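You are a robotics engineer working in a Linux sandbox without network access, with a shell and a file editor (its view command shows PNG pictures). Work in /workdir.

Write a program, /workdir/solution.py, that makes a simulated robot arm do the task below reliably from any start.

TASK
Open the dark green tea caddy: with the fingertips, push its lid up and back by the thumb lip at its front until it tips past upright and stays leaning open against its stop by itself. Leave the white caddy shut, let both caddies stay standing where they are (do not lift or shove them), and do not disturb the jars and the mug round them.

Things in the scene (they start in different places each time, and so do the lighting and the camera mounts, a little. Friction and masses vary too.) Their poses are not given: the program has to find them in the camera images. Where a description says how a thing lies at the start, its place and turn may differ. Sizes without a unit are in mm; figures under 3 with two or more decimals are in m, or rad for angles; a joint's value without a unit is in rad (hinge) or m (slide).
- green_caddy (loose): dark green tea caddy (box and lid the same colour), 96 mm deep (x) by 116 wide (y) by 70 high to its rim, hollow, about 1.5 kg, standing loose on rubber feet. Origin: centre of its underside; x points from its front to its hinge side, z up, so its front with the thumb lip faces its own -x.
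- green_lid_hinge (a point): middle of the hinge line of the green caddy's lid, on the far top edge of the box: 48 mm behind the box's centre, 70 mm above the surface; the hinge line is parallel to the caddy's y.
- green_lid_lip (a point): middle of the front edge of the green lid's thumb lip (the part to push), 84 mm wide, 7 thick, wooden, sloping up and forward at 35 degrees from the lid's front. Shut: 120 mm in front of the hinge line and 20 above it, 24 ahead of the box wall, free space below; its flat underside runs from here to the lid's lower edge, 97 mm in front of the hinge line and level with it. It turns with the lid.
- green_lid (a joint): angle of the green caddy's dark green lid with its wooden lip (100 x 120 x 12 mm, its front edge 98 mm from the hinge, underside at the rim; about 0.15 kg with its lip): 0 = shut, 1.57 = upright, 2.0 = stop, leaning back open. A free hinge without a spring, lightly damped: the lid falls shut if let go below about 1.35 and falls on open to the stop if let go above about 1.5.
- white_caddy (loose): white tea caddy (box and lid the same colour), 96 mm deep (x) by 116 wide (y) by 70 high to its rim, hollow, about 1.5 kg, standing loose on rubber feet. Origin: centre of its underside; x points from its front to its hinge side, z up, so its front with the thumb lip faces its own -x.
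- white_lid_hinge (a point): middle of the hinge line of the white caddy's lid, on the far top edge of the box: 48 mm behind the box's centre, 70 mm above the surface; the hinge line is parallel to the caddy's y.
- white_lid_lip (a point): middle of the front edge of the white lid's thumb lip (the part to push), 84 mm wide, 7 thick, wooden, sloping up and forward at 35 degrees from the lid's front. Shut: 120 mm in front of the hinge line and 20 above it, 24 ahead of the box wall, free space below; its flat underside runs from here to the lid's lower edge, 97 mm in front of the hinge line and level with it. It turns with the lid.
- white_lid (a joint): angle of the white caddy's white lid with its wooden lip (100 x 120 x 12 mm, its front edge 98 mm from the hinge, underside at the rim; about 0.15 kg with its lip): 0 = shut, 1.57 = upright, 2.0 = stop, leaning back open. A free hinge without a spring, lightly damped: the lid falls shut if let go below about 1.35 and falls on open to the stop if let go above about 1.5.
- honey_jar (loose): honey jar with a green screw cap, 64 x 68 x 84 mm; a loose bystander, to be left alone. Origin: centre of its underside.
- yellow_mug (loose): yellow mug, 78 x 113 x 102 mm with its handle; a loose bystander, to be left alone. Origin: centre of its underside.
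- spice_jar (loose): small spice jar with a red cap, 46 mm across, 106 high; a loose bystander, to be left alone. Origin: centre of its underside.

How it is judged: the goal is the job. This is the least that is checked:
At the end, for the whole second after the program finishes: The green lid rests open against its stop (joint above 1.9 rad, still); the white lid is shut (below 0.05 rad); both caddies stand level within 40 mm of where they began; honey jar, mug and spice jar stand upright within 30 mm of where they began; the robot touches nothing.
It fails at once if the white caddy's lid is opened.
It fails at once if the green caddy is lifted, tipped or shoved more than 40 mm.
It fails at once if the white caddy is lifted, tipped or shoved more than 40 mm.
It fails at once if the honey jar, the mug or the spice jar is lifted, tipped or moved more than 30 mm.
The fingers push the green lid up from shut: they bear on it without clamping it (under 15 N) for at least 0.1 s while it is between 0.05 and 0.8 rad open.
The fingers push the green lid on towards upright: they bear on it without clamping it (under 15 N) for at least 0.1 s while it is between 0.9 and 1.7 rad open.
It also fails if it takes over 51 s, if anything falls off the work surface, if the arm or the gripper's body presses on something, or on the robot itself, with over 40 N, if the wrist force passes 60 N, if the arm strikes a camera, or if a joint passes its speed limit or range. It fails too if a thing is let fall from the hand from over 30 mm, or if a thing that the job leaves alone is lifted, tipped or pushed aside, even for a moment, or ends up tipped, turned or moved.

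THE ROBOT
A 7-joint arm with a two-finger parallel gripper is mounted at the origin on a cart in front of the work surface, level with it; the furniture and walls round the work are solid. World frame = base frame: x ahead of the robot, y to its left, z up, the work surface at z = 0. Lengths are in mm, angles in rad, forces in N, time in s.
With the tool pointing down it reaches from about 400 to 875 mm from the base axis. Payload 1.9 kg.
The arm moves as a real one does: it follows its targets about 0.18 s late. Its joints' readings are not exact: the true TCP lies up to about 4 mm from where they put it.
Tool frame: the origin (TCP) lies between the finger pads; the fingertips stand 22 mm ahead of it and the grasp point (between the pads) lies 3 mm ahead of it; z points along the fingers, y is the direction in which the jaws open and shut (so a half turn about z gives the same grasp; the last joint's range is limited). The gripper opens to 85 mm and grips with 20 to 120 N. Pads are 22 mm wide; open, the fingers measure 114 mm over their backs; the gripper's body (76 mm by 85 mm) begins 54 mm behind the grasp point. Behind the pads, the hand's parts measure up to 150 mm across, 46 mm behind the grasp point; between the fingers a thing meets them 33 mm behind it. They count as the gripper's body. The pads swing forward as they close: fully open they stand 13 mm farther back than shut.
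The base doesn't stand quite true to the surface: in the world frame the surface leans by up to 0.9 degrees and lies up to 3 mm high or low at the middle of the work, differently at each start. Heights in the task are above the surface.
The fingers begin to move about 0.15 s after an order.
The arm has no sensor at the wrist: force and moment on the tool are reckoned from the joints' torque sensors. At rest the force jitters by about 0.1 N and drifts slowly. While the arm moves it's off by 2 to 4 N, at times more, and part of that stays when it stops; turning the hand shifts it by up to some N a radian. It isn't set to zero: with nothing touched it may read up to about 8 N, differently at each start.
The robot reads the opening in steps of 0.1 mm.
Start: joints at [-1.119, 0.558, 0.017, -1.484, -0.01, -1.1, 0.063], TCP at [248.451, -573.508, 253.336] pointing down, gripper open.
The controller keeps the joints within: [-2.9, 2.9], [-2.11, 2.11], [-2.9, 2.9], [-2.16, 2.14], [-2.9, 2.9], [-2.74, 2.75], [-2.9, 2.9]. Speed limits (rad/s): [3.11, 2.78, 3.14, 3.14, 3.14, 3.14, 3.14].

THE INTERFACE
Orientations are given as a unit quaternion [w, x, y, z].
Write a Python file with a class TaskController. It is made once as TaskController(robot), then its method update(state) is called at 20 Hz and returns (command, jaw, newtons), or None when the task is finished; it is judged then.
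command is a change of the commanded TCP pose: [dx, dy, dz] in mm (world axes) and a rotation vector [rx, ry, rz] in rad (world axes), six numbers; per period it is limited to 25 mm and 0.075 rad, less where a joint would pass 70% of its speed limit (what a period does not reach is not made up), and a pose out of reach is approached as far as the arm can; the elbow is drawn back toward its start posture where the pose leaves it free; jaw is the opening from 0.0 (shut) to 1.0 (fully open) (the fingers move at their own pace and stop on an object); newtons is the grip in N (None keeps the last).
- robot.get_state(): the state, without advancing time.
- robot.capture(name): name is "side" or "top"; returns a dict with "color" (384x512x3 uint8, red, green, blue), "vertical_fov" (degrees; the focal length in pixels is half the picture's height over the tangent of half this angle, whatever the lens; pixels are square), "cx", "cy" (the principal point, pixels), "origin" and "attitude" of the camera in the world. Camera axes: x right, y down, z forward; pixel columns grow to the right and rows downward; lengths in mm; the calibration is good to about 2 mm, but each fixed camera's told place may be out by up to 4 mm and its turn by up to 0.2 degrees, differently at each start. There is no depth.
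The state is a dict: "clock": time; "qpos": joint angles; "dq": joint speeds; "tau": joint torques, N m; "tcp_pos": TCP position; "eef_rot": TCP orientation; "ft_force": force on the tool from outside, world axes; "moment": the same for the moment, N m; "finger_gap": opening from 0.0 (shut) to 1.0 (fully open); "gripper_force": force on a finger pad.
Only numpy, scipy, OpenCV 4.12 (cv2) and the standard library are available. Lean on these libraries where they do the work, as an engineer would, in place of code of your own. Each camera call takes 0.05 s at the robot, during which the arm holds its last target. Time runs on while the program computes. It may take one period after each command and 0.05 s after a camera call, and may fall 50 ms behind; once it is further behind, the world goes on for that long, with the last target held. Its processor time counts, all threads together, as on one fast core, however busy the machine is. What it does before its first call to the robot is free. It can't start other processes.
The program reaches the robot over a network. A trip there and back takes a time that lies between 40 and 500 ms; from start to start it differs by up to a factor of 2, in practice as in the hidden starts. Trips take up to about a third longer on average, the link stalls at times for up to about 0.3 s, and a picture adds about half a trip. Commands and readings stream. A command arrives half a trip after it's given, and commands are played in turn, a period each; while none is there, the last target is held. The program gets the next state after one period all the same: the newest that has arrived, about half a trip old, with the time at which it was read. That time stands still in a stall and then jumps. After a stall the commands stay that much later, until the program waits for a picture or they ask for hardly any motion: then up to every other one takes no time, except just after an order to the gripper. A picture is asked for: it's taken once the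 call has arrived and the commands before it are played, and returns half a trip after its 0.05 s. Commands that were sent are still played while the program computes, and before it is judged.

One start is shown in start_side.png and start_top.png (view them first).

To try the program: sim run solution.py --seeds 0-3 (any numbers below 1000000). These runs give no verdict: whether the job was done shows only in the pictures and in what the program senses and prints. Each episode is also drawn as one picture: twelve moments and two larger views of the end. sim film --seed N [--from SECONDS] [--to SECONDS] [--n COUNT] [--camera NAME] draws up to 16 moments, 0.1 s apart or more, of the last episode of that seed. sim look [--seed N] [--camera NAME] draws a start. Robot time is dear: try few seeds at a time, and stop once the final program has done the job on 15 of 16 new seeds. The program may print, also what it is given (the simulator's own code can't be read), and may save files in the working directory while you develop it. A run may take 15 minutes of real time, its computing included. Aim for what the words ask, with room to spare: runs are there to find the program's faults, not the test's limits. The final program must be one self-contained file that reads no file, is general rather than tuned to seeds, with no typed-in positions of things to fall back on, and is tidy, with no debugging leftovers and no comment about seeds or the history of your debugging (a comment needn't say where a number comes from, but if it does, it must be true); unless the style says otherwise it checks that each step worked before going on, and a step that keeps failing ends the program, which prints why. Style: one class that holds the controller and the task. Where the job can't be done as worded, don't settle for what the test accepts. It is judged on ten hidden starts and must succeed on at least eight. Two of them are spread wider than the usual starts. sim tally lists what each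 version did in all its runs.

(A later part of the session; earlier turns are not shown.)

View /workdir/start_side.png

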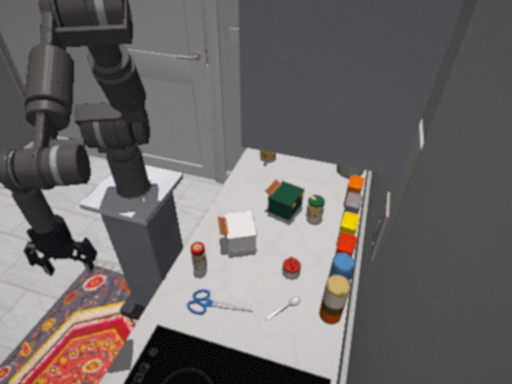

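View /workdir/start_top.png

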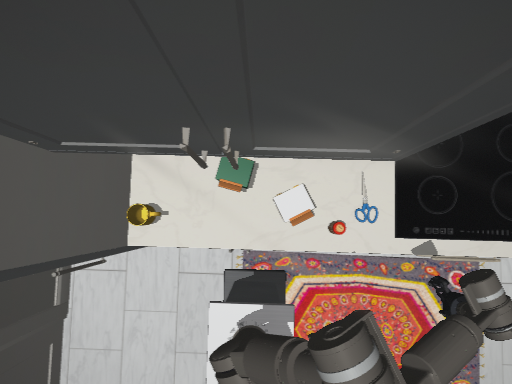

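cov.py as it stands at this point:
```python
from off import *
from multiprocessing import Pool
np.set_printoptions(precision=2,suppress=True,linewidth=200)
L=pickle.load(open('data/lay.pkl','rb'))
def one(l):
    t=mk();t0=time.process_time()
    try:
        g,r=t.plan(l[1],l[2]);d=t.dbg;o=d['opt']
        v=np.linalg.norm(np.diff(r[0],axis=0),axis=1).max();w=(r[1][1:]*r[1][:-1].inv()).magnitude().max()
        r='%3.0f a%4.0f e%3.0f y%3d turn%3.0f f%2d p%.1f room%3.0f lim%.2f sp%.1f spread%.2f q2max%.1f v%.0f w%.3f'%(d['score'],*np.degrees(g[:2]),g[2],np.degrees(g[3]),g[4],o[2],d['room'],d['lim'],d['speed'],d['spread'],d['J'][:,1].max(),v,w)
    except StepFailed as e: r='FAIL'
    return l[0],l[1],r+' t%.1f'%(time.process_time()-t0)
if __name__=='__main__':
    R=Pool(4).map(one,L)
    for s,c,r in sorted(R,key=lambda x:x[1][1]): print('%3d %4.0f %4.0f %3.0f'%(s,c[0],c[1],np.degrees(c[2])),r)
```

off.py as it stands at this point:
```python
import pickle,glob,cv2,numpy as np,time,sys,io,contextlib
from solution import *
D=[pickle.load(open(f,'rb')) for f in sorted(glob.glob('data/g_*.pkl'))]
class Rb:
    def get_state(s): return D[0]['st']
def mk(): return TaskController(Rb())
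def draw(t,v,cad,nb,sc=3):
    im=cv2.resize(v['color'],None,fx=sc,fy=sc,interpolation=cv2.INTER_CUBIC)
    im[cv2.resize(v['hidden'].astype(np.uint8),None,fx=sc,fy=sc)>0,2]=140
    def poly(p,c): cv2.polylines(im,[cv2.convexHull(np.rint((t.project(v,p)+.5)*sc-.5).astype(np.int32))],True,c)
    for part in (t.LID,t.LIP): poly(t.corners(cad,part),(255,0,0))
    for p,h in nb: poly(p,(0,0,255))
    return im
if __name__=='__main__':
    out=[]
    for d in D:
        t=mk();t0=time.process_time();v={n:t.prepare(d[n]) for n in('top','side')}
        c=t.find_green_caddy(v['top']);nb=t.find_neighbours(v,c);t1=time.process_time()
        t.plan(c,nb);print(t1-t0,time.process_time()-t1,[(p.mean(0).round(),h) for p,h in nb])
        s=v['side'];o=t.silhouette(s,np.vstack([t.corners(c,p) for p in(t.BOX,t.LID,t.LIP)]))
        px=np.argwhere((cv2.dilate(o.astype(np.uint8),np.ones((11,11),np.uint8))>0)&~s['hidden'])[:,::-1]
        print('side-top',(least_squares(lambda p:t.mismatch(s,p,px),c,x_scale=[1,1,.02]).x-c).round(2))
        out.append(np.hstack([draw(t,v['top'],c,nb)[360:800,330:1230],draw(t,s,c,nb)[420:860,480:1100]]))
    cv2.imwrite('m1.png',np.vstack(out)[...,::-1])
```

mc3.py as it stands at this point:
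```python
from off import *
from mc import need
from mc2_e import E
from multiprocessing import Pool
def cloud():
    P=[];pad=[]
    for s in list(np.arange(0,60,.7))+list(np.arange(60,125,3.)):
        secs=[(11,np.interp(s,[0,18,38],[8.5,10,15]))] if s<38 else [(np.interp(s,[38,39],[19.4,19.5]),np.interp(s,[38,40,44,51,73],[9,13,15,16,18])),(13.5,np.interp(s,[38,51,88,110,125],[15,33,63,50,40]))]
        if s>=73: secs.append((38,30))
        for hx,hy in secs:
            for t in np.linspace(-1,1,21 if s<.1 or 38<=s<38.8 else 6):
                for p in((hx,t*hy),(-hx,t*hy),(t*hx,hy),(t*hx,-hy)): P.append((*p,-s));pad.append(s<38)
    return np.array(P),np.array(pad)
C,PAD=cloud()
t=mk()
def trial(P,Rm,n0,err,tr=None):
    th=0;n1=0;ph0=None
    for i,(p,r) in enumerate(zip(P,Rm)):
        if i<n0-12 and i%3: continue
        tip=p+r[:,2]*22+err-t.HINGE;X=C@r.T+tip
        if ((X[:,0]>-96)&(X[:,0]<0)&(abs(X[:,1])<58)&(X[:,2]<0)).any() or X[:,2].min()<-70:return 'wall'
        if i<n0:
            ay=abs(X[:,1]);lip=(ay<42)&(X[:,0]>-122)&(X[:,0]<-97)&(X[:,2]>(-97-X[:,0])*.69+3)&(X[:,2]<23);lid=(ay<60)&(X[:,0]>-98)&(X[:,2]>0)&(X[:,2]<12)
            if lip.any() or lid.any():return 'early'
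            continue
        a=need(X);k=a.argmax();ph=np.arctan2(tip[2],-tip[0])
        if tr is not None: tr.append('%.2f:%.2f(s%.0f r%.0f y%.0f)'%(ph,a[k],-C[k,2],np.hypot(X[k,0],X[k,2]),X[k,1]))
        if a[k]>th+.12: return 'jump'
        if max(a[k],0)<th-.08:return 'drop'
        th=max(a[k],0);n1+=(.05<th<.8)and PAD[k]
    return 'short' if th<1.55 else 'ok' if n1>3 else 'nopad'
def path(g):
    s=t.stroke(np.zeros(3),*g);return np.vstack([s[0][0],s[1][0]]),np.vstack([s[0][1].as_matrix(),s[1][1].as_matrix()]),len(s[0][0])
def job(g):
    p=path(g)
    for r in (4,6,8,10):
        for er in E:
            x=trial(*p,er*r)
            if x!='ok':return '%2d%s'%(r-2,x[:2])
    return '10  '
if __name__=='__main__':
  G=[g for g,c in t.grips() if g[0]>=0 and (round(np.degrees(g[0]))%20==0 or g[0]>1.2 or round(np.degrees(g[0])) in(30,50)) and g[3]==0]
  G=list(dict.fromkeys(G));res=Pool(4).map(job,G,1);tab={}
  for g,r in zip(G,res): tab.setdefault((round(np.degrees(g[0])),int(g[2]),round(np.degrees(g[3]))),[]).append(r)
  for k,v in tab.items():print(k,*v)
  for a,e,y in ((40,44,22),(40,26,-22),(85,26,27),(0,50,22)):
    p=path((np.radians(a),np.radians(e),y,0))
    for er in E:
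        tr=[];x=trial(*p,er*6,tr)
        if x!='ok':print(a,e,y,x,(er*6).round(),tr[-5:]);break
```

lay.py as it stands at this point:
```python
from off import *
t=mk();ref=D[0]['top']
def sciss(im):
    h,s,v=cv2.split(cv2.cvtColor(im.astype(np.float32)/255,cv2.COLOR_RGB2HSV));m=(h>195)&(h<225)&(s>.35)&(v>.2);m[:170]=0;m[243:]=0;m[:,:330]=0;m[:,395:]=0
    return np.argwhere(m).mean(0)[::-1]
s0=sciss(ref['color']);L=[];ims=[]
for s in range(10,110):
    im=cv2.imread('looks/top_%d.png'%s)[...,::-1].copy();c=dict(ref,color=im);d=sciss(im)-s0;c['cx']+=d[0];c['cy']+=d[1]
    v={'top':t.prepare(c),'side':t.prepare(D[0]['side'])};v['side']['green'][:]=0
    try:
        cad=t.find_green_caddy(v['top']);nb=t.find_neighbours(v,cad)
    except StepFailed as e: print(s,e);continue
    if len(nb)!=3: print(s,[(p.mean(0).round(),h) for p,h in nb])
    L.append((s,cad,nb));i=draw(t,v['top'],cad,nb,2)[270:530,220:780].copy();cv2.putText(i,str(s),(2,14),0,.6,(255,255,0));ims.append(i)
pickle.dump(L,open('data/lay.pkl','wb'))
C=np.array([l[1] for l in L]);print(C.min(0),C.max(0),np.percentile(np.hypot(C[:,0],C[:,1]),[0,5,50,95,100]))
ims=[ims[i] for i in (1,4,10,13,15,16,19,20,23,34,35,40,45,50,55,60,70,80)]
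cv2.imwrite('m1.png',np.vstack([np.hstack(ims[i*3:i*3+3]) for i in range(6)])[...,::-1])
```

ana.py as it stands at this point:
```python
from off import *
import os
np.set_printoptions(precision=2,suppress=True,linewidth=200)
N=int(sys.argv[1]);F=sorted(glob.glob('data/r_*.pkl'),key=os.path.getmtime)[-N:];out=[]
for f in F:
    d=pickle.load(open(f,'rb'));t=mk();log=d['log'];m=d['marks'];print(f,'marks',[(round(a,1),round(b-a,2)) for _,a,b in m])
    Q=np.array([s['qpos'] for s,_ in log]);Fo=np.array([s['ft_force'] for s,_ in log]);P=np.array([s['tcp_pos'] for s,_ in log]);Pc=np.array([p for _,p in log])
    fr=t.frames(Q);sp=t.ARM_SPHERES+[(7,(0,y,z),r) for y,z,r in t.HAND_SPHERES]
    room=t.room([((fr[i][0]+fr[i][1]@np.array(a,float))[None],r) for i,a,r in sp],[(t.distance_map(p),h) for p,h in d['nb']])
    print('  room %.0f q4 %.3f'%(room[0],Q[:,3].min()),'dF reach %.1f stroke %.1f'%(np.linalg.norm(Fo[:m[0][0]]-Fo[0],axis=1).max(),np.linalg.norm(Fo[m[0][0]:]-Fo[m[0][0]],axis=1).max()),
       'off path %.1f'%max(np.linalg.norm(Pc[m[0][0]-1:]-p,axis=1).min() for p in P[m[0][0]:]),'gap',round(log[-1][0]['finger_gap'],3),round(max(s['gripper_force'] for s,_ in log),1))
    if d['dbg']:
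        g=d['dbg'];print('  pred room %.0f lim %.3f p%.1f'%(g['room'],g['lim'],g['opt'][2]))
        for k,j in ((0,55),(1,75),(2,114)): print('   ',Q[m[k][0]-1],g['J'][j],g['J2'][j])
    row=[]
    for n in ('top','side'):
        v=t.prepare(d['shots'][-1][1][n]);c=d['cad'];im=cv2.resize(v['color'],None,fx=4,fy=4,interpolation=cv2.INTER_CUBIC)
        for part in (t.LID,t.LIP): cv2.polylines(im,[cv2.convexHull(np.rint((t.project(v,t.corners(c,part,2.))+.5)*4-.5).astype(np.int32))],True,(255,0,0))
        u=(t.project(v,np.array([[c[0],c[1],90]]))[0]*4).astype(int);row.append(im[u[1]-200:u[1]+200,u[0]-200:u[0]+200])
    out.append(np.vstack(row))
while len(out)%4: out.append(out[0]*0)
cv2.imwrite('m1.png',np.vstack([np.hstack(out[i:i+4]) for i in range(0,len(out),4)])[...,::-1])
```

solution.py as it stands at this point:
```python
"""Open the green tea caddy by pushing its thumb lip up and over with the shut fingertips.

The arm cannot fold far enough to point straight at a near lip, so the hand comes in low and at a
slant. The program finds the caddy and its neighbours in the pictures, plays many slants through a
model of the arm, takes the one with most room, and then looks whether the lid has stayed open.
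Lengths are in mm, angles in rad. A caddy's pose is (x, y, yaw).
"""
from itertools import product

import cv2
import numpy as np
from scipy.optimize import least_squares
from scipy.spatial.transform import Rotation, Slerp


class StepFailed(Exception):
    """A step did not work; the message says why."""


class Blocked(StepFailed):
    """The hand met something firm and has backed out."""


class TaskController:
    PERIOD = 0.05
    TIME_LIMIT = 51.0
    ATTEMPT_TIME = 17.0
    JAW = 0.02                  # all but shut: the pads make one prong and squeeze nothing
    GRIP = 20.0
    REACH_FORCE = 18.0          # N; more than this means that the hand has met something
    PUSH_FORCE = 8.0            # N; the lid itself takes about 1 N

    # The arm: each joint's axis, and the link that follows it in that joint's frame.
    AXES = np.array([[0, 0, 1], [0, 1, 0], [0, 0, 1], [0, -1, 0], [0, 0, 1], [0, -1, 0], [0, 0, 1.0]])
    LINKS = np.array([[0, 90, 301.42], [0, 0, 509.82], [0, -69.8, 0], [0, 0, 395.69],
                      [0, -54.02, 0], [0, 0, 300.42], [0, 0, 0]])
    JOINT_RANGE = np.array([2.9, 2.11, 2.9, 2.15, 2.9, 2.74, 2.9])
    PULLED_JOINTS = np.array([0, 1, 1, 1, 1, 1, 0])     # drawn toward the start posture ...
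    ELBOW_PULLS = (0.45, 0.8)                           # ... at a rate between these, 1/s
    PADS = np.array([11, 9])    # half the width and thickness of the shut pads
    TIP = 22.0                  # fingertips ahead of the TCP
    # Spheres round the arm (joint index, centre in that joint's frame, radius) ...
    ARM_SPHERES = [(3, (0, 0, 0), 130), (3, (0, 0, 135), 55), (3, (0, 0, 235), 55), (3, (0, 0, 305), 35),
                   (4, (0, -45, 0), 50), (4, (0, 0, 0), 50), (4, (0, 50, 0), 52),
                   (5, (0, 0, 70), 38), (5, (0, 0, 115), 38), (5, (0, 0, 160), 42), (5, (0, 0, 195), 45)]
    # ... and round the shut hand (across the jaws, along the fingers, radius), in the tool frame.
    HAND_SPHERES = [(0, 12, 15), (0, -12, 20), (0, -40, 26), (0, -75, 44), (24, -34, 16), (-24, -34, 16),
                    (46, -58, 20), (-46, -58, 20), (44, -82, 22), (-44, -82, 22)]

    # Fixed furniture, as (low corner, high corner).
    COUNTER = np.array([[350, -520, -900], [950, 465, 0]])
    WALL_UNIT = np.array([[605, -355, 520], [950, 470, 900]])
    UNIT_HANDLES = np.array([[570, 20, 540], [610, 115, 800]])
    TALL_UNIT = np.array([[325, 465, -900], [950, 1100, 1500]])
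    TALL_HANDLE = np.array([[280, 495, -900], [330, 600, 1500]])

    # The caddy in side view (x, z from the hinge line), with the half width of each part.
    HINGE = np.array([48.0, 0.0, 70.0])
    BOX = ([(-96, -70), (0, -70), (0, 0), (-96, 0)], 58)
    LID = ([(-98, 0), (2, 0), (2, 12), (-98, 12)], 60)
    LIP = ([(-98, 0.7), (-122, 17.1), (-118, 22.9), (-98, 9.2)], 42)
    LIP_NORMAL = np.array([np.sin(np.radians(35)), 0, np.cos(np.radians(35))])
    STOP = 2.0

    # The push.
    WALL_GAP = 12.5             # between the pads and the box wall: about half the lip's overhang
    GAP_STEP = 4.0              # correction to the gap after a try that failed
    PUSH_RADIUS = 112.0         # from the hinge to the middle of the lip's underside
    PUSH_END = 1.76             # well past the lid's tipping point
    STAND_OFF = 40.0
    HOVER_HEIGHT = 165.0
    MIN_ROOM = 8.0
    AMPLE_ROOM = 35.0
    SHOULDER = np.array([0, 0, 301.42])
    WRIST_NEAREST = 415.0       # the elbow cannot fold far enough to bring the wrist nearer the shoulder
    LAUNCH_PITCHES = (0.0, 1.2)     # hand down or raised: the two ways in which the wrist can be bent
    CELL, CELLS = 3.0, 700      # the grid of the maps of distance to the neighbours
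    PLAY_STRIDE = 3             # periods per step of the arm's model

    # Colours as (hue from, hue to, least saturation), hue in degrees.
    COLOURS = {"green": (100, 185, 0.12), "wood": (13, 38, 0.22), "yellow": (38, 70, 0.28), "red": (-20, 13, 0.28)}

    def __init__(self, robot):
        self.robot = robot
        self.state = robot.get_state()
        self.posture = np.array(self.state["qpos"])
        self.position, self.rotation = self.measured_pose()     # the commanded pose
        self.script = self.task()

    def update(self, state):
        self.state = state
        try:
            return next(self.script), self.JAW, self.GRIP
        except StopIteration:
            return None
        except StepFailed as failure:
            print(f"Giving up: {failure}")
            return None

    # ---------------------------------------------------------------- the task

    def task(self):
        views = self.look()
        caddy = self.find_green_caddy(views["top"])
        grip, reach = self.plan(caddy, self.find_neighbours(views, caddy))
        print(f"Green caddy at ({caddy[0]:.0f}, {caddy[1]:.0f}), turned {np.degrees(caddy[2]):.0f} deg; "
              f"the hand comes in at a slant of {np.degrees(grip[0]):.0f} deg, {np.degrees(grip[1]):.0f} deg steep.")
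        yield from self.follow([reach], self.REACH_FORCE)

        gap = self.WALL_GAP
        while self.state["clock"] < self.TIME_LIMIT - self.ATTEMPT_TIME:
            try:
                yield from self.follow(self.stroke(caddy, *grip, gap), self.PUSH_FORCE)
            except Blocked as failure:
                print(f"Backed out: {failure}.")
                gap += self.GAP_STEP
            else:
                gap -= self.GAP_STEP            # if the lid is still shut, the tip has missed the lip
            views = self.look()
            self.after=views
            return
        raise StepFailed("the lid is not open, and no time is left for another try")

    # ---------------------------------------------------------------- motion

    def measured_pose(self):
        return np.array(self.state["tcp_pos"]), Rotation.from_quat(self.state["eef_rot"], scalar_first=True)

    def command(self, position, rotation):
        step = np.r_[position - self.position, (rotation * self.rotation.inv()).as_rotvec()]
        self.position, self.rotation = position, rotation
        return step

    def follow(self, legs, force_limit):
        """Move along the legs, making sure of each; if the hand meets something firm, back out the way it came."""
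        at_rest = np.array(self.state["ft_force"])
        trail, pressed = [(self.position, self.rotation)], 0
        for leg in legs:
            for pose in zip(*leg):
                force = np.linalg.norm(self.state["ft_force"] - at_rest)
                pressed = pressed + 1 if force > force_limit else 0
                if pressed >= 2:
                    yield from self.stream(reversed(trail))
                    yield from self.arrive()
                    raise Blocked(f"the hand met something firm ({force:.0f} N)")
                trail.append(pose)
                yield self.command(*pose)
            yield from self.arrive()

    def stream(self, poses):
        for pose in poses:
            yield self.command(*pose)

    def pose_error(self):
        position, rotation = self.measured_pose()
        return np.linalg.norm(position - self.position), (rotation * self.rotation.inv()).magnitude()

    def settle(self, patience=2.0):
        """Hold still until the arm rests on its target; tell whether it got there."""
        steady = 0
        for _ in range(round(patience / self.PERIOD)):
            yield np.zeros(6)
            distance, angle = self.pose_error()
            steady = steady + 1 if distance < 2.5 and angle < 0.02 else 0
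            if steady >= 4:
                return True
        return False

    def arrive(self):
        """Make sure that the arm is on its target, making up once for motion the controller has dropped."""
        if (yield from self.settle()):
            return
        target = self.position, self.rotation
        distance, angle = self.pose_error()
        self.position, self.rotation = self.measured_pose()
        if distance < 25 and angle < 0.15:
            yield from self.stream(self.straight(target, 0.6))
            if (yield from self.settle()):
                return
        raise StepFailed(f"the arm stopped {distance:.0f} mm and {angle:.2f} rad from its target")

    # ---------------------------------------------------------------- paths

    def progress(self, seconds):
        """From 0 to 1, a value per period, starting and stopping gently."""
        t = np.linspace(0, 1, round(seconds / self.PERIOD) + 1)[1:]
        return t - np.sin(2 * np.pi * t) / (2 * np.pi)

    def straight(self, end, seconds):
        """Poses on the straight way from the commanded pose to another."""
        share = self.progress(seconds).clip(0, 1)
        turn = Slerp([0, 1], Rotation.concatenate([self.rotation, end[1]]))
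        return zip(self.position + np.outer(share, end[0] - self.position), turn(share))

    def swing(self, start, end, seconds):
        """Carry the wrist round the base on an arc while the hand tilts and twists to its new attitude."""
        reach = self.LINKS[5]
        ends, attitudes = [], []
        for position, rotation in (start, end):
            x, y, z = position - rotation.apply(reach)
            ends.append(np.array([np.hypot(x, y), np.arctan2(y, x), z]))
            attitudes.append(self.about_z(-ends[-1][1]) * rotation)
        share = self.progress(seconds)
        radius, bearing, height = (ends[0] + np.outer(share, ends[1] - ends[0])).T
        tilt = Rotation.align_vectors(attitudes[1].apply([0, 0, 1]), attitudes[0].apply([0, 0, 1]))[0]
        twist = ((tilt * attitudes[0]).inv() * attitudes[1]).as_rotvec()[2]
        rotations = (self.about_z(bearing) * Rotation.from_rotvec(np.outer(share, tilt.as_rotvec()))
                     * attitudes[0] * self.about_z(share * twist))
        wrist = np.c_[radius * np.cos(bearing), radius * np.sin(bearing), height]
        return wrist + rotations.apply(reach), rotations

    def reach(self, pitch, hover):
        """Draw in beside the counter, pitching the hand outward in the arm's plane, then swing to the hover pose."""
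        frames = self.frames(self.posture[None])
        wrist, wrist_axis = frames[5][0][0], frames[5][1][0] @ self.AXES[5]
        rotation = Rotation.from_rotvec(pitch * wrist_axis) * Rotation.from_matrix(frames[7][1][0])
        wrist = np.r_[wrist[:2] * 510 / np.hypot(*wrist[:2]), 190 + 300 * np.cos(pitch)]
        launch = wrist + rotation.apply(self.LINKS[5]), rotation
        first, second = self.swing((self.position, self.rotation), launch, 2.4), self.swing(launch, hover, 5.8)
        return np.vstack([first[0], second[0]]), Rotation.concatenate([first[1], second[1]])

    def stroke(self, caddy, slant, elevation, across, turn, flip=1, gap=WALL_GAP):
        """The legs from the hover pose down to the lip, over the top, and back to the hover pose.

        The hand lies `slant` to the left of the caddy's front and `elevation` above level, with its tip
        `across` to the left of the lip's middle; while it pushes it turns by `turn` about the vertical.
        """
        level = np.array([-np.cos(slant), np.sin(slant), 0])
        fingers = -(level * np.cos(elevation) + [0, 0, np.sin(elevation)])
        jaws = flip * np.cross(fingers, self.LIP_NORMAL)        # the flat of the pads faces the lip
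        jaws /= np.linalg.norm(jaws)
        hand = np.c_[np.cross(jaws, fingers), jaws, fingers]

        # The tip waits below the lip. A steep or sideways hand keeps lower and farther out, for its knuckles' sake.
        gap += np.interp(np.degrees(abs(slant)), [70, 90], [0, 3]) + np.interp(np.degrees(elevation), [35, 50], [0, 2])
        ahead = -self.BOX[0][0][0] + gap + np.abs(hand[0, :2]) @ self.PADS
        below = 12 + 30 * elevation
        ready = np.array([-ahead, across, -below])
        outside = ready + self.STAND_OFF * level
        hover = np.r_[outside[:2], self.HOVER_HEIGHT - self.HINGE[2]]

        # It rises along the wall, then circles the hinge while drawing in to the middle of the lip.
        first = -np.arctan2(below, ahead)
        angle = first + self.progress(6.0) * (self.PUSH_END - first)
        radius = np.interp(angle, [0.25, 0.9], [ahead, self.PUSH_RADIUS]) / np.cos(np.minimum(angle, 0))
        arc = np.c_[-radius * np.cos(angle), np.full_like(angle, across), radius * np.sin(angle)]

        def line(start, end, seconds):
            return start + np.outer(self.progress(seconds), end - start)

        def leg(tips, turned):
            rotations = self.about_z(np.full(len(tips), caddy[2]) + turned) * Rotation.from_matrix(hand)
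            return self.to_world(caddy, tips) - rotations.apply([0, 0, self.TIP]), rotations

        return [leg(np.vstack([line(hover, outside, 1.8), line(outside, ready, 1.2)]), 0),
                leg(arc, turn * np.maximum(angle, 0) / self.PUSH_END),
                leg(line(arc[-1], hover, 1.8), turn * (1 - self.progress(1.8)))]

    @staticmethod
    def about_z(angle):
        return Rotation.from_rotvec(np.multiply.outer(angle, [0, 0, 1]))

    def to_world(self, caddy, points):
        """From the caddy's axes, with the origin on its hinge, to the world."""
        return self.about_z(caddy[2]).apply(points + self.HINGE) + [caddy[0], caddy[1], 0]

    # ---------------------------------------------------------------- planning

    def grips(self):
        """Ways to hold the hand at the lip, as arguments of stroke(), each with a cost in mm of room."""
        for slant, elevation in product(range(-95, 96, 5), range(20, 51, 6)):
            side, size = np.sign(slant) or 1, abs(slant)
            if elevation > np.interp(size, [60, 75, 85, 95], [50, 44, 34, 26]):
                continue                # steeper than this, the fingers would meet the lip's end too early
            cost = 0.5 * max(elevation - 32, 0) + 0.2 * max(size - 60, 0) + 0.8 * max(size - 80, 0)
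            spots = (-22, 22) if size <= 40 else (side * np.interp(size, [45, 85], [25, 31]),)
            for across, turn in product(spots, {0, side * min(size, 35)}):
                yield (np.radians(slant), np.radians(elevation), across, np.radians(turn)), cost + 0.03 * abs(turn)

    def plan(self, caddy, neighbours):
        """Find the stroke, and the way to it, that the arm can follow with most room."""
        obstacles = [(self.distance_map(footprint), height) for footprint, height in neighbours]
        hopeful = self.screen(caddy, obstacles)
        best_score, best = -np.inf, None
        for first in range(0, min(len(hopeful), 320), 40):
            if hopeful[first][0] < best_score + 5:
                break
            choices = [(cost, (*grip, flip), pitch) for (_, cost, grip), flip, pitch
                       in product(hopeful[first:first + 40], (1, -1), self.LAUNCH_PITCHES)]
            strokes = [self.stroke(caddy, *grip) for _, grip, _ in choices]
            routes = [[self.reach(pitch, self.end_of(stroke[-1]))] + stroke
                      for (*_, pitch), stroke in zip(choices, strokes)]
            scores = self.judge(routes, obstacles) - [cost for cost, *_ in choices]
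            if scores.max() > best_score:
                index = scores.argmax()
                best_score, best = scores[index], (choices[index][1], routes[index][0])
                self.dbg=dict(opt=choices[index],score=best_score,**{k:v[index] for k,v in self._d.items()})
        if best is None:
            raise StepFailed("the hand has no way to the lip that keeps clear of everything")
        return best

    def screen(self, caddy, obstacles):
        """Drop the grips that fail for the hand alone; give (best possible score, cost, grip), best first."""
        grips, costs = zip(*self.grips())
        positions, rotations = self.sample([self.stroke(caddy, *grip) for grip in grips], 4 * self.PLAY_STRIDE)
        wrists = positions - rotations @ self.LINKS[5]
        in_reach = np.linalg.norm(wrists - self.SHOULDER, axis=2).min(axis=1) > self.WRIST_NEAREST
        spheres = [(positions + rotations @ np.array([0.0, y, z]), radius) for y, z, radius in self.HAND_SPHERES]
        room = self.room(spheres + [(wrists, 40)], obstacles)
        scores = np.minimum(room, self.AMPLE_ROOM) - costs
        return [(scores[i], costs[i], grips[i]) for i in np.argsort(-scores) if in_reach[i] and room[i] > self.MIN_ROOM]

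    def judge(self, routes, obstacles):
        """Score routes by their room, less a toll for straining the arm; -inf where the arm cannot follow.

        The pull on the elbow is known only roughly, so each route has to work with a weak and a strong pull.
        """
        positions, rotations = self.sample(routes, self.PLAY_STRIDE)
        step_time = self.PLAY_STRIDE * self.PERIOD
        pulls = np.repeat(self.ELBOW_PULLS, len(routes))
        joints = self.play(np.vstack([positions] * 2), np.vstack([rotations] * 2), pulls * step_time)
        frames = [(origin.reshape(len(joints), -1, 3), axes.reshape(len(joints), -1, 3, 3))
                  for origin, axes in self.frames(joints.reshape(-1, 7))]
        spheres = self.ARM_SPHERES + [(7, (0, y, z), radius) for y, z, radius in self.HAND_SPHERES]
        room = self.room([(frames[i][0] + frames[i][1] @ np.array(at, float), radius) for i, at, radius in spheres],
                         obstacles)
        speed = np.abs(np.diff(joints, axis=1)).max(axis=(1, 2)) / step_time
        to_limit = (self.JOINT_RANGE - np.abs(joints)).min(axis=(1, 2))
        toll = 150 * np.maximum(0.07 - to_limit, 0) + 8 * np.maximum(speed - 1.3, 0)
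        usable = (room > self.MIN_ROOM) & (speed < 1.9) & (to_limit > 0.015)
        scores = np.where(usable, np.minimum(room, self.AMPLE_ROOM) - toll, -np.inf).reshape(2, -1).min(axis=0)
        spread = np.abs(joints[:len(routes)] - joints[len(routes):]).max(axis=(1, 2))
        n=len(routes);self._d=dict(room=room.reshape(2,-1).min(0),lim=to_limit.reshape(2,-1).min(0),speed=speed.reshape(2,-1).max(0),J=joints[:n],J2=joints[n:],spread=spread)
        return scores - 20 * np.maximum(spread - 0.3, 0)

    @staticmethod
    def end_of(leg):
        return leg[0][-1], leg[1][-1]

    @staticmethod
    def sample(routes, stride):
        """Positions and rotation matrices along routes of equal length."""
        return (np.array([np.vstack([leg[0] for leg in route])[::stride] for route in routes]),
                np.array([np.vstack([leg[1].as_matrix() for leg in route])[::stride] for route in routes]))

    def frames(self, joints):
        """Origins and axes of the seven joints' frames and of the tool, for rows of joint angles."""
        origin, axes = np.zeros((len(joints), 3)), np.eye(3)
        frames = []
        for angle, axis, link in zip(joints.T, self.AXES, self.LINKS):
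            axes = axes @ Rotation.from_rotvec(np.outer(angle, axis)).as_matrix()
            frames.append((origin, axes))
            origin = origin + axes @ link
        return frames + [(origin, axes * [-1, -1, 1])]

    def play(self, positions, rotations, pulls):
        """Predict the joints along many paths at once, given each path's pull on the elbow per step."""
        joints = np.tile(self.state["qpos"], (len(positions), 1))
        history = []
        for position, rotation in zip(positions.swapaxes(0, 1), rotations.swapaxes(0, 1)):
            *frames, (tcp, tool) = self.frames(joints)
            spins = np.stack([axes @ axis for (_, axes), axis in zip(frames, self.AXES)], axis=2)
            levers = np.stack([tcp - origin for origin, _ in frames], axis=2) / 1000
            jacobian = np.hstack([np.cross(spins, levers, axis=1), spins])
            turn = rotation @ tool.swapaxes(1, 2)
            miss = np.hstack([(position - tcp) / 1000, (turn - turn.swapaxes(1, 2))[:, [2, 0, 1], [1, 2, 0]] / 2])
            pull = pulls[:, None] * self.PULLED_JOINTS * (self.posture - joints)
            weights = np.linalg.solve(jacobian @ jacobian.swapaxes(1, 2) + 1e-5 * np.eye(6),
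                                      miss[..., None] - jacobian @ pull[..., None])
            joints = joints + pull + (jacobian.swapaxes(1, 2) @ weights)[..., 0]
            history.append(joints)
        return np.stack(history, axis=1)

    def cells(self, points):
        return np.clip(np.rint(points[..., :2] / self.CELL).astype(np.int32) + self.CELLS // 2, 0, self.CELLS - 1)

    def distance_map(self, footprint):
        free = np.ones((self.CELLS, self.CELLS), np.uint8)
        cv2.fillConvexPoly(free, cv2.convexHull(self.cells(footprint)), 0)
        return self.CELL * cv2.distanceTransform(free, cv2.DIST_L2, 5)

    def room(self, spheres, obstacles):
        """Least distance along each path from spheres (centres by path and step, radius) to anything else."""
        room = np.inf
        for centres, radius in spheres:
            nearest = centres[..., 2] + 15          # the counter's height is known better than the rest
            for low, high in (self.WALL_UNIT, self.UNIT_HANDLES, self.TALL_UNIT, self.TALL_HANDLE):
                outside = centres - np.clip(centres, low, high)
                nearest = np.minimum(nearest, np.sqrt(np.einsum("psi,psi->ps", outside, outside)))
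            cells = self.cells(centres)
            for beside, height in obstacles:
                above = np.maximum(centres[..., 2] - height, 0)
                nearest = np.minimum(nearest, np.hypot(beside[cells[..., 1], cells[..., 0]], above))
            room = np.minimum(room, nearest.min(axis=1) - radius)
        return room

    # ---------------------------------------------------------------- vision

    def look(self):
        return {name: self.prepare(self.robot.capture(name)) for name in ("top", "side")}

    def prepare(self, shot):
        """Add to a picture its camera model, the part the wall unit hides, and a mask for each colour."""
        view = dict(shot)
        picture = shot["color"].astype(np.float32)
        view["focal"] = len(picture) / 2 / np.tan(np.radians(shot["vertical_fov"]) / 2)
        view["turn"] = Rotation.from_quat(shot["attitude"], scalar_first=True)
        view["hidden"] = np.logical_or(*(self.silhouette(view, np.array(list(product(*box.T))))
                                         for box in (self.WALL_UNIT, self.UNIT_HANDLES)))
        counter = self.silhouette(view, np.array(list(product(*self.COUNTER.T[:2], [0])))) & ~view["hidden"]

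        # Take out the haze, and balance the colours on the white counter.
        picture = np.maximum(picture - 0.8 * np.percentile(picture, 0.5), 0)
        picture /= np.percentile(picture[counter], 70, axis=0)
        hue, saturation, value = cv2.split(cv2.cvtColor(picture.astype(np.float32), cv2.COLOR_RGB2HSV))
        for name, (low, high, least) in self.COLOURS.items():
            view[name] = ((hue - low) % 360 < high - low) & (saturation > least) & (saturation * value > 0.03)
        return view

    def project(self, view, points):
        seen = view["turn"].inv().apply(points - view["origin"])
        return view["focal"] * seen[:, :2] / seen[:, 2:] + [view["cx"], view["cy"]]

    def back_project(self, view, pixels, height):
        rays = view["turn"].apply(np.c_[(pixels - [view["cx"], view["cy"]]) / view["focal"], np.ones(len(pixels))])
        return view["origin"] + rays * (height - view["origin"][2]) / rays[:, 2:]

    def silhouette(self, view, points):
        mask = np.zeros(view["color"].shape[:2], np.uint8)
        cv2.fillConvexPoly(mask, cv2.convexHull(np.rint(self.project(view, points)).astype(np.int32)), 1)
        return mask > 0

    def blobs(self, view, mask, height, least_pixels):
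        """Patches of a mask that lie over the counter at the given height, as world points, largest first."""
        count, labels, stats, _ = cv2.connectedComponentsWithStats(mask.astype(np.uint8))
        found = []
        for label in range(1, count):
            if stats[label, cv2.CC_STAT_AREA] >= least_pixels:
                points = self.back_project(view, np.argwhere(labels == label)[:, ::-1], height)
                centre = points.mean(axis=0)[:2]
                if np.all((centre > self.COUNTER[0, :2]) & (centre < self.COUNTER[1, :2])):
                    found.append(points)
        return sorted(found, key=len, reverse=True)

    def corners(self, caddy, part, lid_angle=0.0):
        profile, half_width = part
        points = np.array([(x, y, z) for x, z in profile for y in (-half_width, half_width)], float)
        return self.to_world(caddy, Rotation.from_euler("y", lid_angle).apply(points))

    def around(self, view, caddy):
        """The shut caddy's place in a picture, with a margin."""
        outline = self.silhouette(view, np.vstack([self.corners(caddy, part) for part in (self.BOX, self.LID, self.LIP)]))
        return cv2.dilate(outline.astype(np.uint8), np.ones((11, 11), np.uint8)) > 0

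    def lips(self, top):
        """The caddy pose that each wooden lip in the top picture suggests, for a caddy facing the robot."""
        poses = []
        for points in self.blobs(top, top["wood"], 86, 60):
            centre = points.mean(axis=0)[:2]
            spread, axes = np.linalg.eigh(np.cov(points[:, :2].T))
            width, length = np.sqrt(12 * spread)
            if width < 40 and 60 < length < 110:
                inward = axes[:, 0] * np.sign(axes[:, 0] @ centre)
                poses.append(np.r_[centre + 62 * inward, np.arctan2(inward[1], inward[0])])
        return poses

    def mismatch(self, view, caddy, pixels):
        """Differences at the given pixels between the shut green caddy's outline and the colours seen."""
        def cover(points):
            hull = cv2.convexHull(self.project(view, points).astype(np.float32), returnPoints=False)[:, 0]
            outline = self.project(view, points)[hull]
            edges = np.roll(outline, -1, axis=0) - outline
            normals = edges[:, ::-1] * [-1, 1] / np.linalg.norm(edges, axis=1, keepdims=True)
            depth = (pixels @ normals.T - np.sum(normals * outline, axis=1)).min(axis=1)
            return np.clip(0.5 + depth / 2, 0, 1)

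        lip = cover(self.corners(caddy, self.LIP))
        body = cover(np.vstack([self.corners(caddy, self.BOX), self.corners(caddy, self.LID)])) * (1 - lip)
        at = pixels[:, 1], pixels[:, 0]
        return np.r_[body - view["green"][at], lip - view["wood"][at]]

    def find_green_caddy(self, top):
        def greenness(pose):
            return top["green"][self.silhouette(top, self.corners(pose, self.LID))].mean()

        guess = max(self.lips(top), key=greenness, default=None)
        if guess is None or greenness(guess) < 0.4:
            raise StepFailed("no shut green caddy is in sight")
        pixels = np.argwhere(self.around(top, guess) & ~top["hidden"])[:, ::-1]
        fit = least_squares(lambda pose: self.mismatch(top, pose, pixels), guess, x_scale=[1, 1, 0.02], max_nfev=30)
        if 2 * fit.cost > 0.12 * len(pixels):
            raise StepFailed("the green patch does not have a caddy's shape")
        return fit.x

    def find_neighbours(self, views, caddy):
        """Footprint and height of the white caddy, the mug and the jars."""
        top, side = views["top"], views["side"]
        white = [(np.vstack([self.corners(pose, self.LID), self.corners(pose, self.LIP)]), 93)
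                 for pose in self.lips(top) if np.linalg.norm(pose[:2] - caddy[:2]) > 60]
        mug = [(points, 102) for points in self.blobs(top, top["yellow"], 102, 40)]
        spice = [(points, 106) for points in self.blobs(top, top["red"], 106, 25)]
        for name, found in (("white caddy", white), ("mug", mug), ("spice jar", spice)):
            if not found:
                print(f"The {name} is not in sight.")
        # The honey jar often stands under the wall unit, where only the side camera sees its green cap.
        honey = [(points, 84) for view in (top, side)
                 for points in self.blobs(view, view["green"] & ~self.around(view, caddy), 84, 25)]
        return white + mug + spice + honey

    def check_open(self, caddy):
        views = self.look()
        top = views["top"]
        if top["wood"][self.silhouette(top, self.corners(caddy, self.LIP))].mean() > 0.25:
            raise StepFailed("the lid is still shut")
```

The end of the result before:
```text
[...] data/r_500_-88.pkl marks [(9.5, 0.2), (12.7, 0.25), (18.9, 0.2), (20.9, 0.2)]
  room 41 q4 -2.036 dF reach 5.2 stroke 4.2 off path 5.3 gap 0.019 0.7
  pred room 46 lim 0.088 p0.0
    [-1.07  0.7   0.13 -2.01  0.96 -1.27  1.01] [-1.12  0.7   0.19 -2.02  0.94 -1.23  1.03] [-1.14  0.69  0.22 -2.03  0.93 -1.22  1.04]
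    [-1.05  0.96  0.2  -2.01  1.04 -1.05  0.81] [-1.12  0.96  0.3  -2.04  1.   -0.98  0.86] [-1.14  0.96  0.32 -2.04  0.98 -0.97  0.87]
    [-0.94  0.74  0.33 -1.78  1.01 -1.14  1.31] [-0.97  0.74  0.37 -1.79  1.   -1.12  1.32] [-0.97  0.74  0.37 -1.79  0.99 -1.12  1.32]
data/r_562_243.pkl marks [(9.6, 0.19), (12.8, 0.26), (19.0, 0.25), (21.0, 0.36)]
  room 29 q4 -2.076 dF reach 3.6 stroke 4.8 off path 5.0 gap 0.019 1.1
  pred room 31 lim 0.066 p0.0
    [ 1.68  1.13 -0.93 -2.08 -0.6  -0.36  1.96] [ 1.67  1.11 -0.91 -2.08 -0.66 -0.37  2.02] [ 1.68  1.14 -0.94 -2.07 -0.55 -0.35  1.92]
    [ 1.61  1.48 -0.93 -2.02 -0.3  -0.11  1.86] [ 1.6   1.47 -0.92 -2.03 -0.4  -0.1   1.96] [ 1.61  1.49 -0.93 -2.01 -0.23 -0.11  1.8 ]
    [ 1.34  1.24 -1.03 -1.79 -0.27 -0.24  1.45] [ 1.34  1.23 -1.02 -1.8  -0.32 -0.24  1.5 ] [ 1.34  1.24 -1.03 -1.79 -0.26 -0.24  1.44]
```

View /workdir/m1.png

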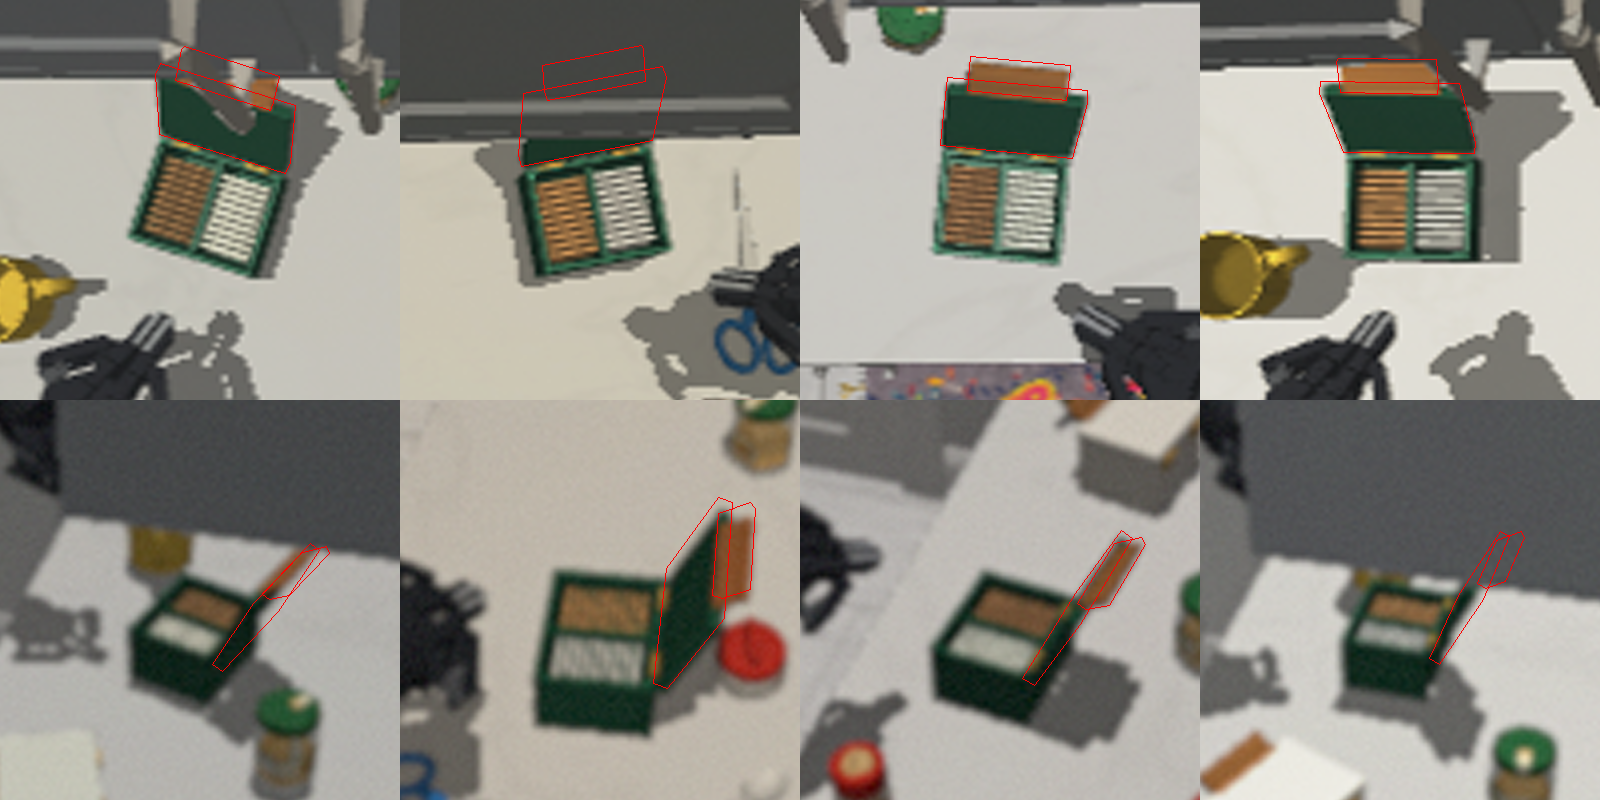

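```bash
cd /workdir; python - <<'E'
s=open('solution.py').read()
def rep(a,b):
    global s
    assert a in s,a
    s=s.replace(a,b)
def between(a,b,new):
    global s
    i=s.index(a);j=s.index(b,i) if b else len(s);s=s[:i]+new+s[j:]
between('        gap = self.WALL_GAP\n','    # ---------------------------------------------------------------- motion','''        gap = self.WALL_GAP
        while self.state["clock"] < self.TIME_LIMIT - self.ATTEMPT_TIME:
            stroke = self.stroke(caddy, *grip, gap)
            yield from self.stream(self.straight(self.end_of(stroke[-1]), 0.4))
            try:
                yield from self.follow(stroke, self.PUSH_FORCE)
                gap -= self.GAP_STEP            # should the lid still be shut, the tip has missed the lip
            except Blocked as failure:
                print(f"Backed out: {failure}.")
                gap += self.GAP_STEP

            views = self.look()
            if self.lid_is_shut(views["top"], caddy):
                print("The lid is still shut.")
                planned, caddy = caddy, self.fit_caddy(views["top"], caddy)
                if np.linalg.norm(caddy[:2] - planned[:2]) > self.MIN_ROOM:
                    raise StepFailed("the caddy has moved too far for the planned stroke")
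            elif self.lid_is_at_stop(views, caddy):
                print("The green lid is open.")
                return
            else:
                print("The lid is up, but not at its stop.")
        raise StepFailed("the lid is not open, and no time is left for another try")

''')
rep('ATTEMPT_TIME = 17.0','ATTEMPT_TIME = 20.0');rep('PUSH_FORCE = 8.0 ','PUSH_FORCE = 9.0 ')
rep('''        at_rest = np.array(self.state["ft_force"])
        trail, pressed = [(self.position, self.rotation)], 0
        for leg in legs:
''','''        trail = [(self.position, self.rotation)]
        for leg in legs:
            at_rest, pressed = np.array(self.state["ft_force"]), 0
''')
rep('''            nearest = centres[..., 2] + 15          # the counter's height is known better than the rest
''','''            nearest = np.where(centres[..., 2] - radius > self.FLAT_THINGS, np.inf, 0)
''')
rep("    AMPLE_ROOM =","    FLAT_THINGS = 15.0          # height kept free over the counter, where cutlery lies\n    AMPLE_ROOM =")
rep('def blobs(self, view, mask, height, least_pixels):','def blobs(self, view, mask, height, least_pixels, overhang=0):')
rep('(centre > self.COUNTER[0, :2])','(centre > self.COUNTER[0, :2] - overhang)')
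rep('top["wood"], 86, 60)','top["wood"], 86, 60, overhang=25)')
rep(', as world points, largest first.',', as world points.');rep('return sorted(found, key=len, reverse=True)','return found')
between('    def find_green_caddy','    def find_neighbours','''    def greenness(self, top, caddy):
        """The share of green where the shut lid would be, leaving out its edges."""
        lid = self.corners(caddy, self.LID)
        return top["green"][self.silhouette(top, 0.7 * lid + 0.3 * lid.mean(axis=0))].mean()

    def find_green_caddy(self, top):
        guess = max(self.lips(top), key=lambda pose: self.greenness(top, pose), default=None)
        if guess is None or self.greenness(top, guess) < 0.4:
            raise StepFailed("no shut green caddy is in sight")
        return self.fit_caddy(top, guess)

    def fit_caddy(self, top, guess):
        pixels = np.argwhere(self.around(top, guess) & ~top["hidden"])[:, ::-1]
        fit = least_squares(lambda pose: self.mismatch(top, pose, pixels), guess, x_scale=[1, 1, 0.02], max_nfev=30)
        if np.sum(fit.fun ** 2) > 0.15 * len(pixels):
            raise StepFailed("the green patch does not have a caddy's shape")
        return fit.x

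''')
between('    def check_open',None,'''    def lid_is_shut(self, top, caddy):
        lip = top["wood"][self.silhouette(top, self.corners(caddy, self.LIP))].mean()
        return lip > 0.3 or self.greenness(top, caddy) > 0.85

    def lid_is_at_stop(self, views, caddy):
        """Whether a raised lid shows where only one that leans on its stop can, if a camera sees that place."""
        def lid(view, angle):
            return np.logical_or(*(self.silhouette(view, self.corners(caddy, part, angle)) for part in (self.LID, self.LIP)))

        shares = []
        for view in views.values():
            place = lid(view, self.STOP) & ~lid(view, np.pi / 2) & ~self.around(view, caddy) & ~view["hidden"]
            if place.sum() >= 25:
                shares.append((view["green"] | view["wood"])[place].mean())
        if not shares:
            print("The wall unit hides the lid's stop from both cameras.")
        return max(shares, default=1) > 0.5
''')
open('solution.py','w').write(s)
s=open('mc3.py').read()
s=s.replace("th=0;n1=0;","th=0;n1=0;n2=0;").replace("and PAD[k]\n","and PAD[k];n2+=(.9<th<1.4)and PAD[k] and np.hypot(X[k,0],X[k,2])>96\n").replace("'ok' if n1>3","'over' if th>1.98 else 'ok' if n1>3 and n2>3").replace(" and g[3]==0]","]")
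s=s[:s.index("  for a,e,y in ((40")];open('mc3.py','w').write(s)
s=open('lay.py').read().replace('range(10,110)','range(10,260)').replace("if len(nb)!=3:","if sorted(h for p,h in nb if h!=84)!=[93,102,106]:");open('lay.py','w').write(s)
E
for s in $(seq 110 259); do p=$(sim look --seed $s --camera top | awk '{print $2}'); mv $p looks/top_$s.png; done
export OMP_NUM_THREADS=1 OPENBLAS_NUM_THREADS=1; python mc3.py; python lay.py; python cov.py > cov.txt; grep FAIL cov.txt; grep -v FAIL cov.txt| sort -k5 -n | head -25; grep -o 'w0.*' cov.txt | sort | tail -2; grep -o ' v[0-9]*' cov.txt | sort -k1.3 -n | tail -1;  grep -o 't[0-9.]*$' cov.txt | sort | tail -1
python - <<'E'
from off import *
for f in glob.glob('data/r_*.pkl'):
    d=pickle.load(open(f,'rb'));t=mk();c=d['cad']
    for k in (0,-1):
        v={n:t.prepare(x) for n,x in d['shots'][k][1].items()};print(k,t.greenness(v['top'],c).round(2),t.lid_is_shut(v['top'],c),t.lid_is_at_stop(v,c),end=' | ')
    P=np.array([s['tcp_pos'] for s,_ in d['log']]);Pc=np.array([p for _,p in d['log']]);m=d['marks'];R_=t.about_z(-c[2])
    A=R_.apply(P);B=R_.apply(Pc);i=m[1][0]
    print('\n  x beyond ready:',(A[i-12:i+50:4,0]-B[i-1,0]).round(1),'\n  y',(A[i-12:i+50:4,1]-B[i-1,1]).round(1))
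E
```

```text
(0, -22, 0) 10   10    8dr  8dr  8dr 10  
(0, 22, 0) 10   10    8dr  8dr  8dr 10  
(20, -22, 0) 10   10   10   10   10   10  
(20, -22, 20) 10   10   10   10   10   10  
(20, 22, 0) 10   10   10   10   10   10  
(20, 22, 20) 10   10   10   10   10   10  
(30, -22, 0) 10   10   10   10   10    4dr
(30, -22, 30) 10   10   10   10   10    4dr
(30, 22, 0) 10   10   10   10   10    6dr
(30, 22, 30) 10   10   10   10   10    6dr
(40, -22, 0) 10   10   10    8dr  4ju  2ju
(40, -22, 35) 10   10   10    8dr  4ju  2ju
(40, 22, 0) 10   10   10   10   10    2dr
(40, 22, 35) 10   10   10   10   10    2dr
(50, 25, 0) 10   10   10   10    6dr  2dr
(50, 25, 35) 10   10   10   10    6dr  2dr
(60, 27, 0) 10   10   10    8dr  4dr  2dr
(60, 27, 35) 10   10   10    8dr  4dr  2dr
(70, 28, 0) 10   10   10    6dr  2dr
(70, 28, 35) 10   10   10    6dr  2dr
(75, 29, 0) 10   10   10    8dr  2dr
(75, 29, 35) 10   10   10    8dr  2dr
(80, 30, 0) 10   10   10    8dr
(80, 30, 35) 10   10   10    8dr
(85, 31, 0) 10    8ea  8ea
(85, 31, 35) 10    8ea  8ea
(90, 31, 0)  8ea  6ea
(90, 31, 35)  8ea  6ea
(95, 31, 0)  4ea  2dr
(95, 31, 35)  4ea  2dr
113 [(array([ 538., -120.,   79.]), 93), (array([ 369., -105.,   79.]), 93), (array([495., 370., 102.]), 102), (array([ 421., -346.,  106.]), 106), (array([675., -18.,  84.]), 84)]
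114 [(array([525.,  23.,  79.]), 93), (array([ 357., -107.,   79.]), 93), (array([470., 344., 102.]), 102), (array([ 432., -348.,  106.]), 106), (array([665., -20.,  84.]), 84)]
140 [(array([466., -73.,  79.]), 93), (array([ 359., -115.,   79.]), 93), (array([517., 388., 102.]), 102), (array([ 386., -332.,  106.]), 106)]
143 [(array([489., -90.,  79.]), 93), (array([ 357., -118.,   79.]), 93), (array([609., 354., 102.]), 102), (array([ 434., -342.,  106.]), 106), (array([651.,  23.,  84.]), 84)]
155 [(array([ 481., -148.,   79.]), 93), (array([ 365., -110.,   79.]), 93), (array([530., 361., 102.]), 102), (array([ 456., -342.,  106.]), 106), (array([683.,  16.,  84.]), 84)]
183 [(array([590., 284.,  79.]), 93), (array([ 360., -109.,   79.]), 93), (array([507., 399., 102.]), 102), (array([ 445., -318.,  106.]), 106), (array([679.,  47.,  84.]), 84)]
200 [(array([604., -79.,  79.]), 93), (array([ 363., -107.,   79.]), 93), (array([547., 401., 102.]), 102), (array([ 399., -289.,  106.]), 106), (array([626.,  59.,  84.]), 84)]
219 [(array([487., 193.,  79.]), 93), (array([ 358., -110.,   79.]), 93), (array([485., 376., 102.]), 102), (array([ 425., -338.,  106.]), 106)]
[ 410.98030812 -305.61286883   -0.63456465] [6.65793547e+02 3.52170506e+02 6.56554288e-01] [479.5989198  497.03947894 563.22796509 661.68359481 685.05269543]
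114  532 -240   4 FAIL t0.4
148  622 -202 -11 FAIL t0.5
156  526 -188 -35 FAIL t0.4
202  541  217  13 FAIL t0.4
131  594  227 -27 FAIL t0.4
139  634  259 -22  -3 a -95 e 26 y-31 turn  0 f-1 p0.0 room 16 lim0.10 sp0.5 spread0.06 q2max1.0 v14 w0.035 t0.5
103  489 -201  13   5 a -25 e 20 y 22 turn  0 f-1 p0.0 room 11 lim0.03 sp0.4 spread0.03 q2max1.0 v6 w0.034 t0.4
171  448  207   6   5 a  60 e 50 y 27 turn 35 f-1 p1.2 room 24 lim0.03 sp1.6 spread0.17 q2max1.0 v22 w0.070 t0.7
 48  487  207  -0   6 a  40 e 44 y 22 turn  0 f-1 p1.2 room 14 lim0.07 sp1.6 spread0.11 q2max1.2 v21 w0.069 t0.6
 51  586  -97 -18   8 a -60 e 44 y-27 turn  0 f-1 p0.0 room 20 lim0.03 sp0.4 spread0.04 q2max0.8 v8 w0.035 t0.6
 30  632  196   7   9 a -55 e 38 y-26 turn  0 f-1 p0.0 room 12 lim0.07 sp0.5 spread0.05 q2max0.9 v12 w0.031 t0.7
115  480 -143   3   9 a  85 e 20 y 31 turn  0 f 1 p1.2 room 20 lim0.10 sp1.6 spread0.23 q2max1.1 v13 w0.050 t0.5
234  443  224   1   9 a -95 e 20 y-31 turn  0 f-1 p0.0 room 38 lim0.02 sp0.4 spread0.02 q2max1.0 v12 w0.030 t0.8
 32  561 -197  -3  10 a  70 e 26 y 28 turn  0 f 1 p1.2 room 14 lim0.12 sp1.6 spread0.25 q2max1.1 v12 w0.050 t0.9
183  539  -41  -1  10 a  80 e 38 y 30 turn  0 f-1 p0.0 room 20 lim0.02 sp0.5 spread0.20 q2max0.9 v10 w0.062 t0.9
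220  496 -238  -6  10 a  80 e 20 y 30 turn  0 f 1 p1.2 room 16 lim0.13 sp1.6 spread0.21 q2max1.1 v11 w0.050 t0.6
118  515 -115   8  11 a  85 e 20 y 31 turn  0 f 1 p1.2 room 22 lim0.13 sp1.6 spread0.21 q2max1.1 v14 w0.050 t0.5
122  608  232  -2  11 a -70 e 38 y-28 turn-35 f-1 p0.0 room 20 lim0.05 sp0.6 spread0.07 q2max0.8 v13 w0.032 t0.9
256  417  269   8  11 a  40 e 20 y 22 turn  0 f 1 p0.0 room 19 lim0.02 sp1.0 spread0.04 q2max1.2 v15 w0.036 t0.9
119  564  166 -12  12 a  25 e 26 y-22 turn  0 f 1 p0.0 room 20 lim0.02 sp1.0 spread0.11 q2max1.6 v13 w0.030 t0.6
191  533 -125   5  12 a -35 e 20 y-22 turn  0 f-1 p0.0 room 17 lim0.04 sp0.5 spread0.02 q2max1.0 v7 w0.035 t0.5
 35  520 -119  13  13 a  90 e 20 y 31 turn  0 f 1 p1.2 room 29 lim0.13 sp1.6 spread0.21 q2max1.1 v13 w0.050 t0.5
146  514  145   3  14 a  55 e 32 y 26 turn  0 f 1 p0.0 room 16 lim0.06 sp0.9 spread0.05 q2max1.1 v13 w0.028 t0.8
257  581 -216  20  14 a  95 e 26 y 31 turn  0 f 1 p1.2 room 37 lim0.15 sp1.6 spread0.26 q2max1.1 v11 w0.050 t0.5
 76  546  352  18  15 a  30 e 32 y 22 turn 30 f 1 p0.0 room 16 lim0.09 sp1.1 spread0.23 q2max1.5 v17 w0.031 t0.6
 93  485 -135   3  15 a -40 e 20 y-22 turn  0 f-1 p0.0 room 22 lim0.03 sp0.4 spread0.02 q2max1.0 v6 w0.035 t0.6
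105  458  177   1  15 a -95 e 26 y-31 turn  0 f-1 p0.0 room 44 lim0.06 sp0.4 spread0.01 q2max1.0 v11 w0.028 t0.7
190  540  190  20  15 a  70 e 44 y 28 turn 35 f 1 p0.0 room 25 lim0.05 sp0.8 spread0.33 q2max1.0 v14 w0.024 t0.7
141  498  -68 -20  16 a -80 e 20 y-30 turn  0 f-1 p0.0 room 23 lim0.05 sp0.4 spread0.03 q2max1.0 v7 w0.034 t0.6
196  537 -117  29  16 a -90 e 26 y-31 turn  0 f 1 p1.2 room 32 lim0.16 sp1.6 spread0.23 q2max1.2 v12 w0.053 t0.9
w0.071 t0.7
w0.071 t0.9
 v23
t1.9
0 1.0 True False | -1 0.16 False True | 
  x beyond ready: [-22.6 -11.7  -3.4  -0.4   0.1   0.4   0.6   0.7   0.8   0.8   0.3   0.3
   0.7   1.2   1.2   1.8] 
  y [12.8  6.2  1.3 -0.2 -0.1 -0.  -0.1 -1.  -1.8 -2.5 -0.9  0.5  1.6  3.1
  2.1  1. ]
0 1.0 True False | -1 0.21 False True | 
  x beyond ready: [-7.2 -3.2 -0.8 -0.1 -0.1 -0.1 -0.7 -0.5 -0.1 -0.   0.1  0.3  0.6  1.1
  2.   3.6] 
  y [-22.9 -10.7  -2.9  -0.6   0.    0.7   1.7   1.    0.1  -0.1  -0.4  -0.9
  -1.6  -2.1  -1.9  -0.2]
The wall unit hides the lid's stop from both cameras.
0 1.0 True True | The wall unit hides the lid's stop from both cameras.
-1 0.16 False True | 
  x beyond ready: [-23.4 -10.6  -2.6  -0.2   0.    0.1   0.2   0.3   0.6   0.6   0.6   0.9
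   1.4   1.4   1.4   2.5] 
  y [ 5.6  2.2  0.1 -0.3  0.2  0.6  0.4 -0.4 -1.4 -0.7  0.4  1.6  3.   0.
 -0.7  0.4]
0 1.0 True False | -1 0.17 False True | 
  x beyond ready: [-9.  -4.5 -1.2 -0.   0.   0.1  0.1  0.2  0.4  0.6  1.   1.5  2.2  1.1
  2.1  4.3] 
  y [-23.9 -10.   -2.4  -0.5  -0.4  -0.4  -0.5  -0.7  -0.5  -0.1   0.1   0.3
   0.7  -0.   -0.2   0. ]
```

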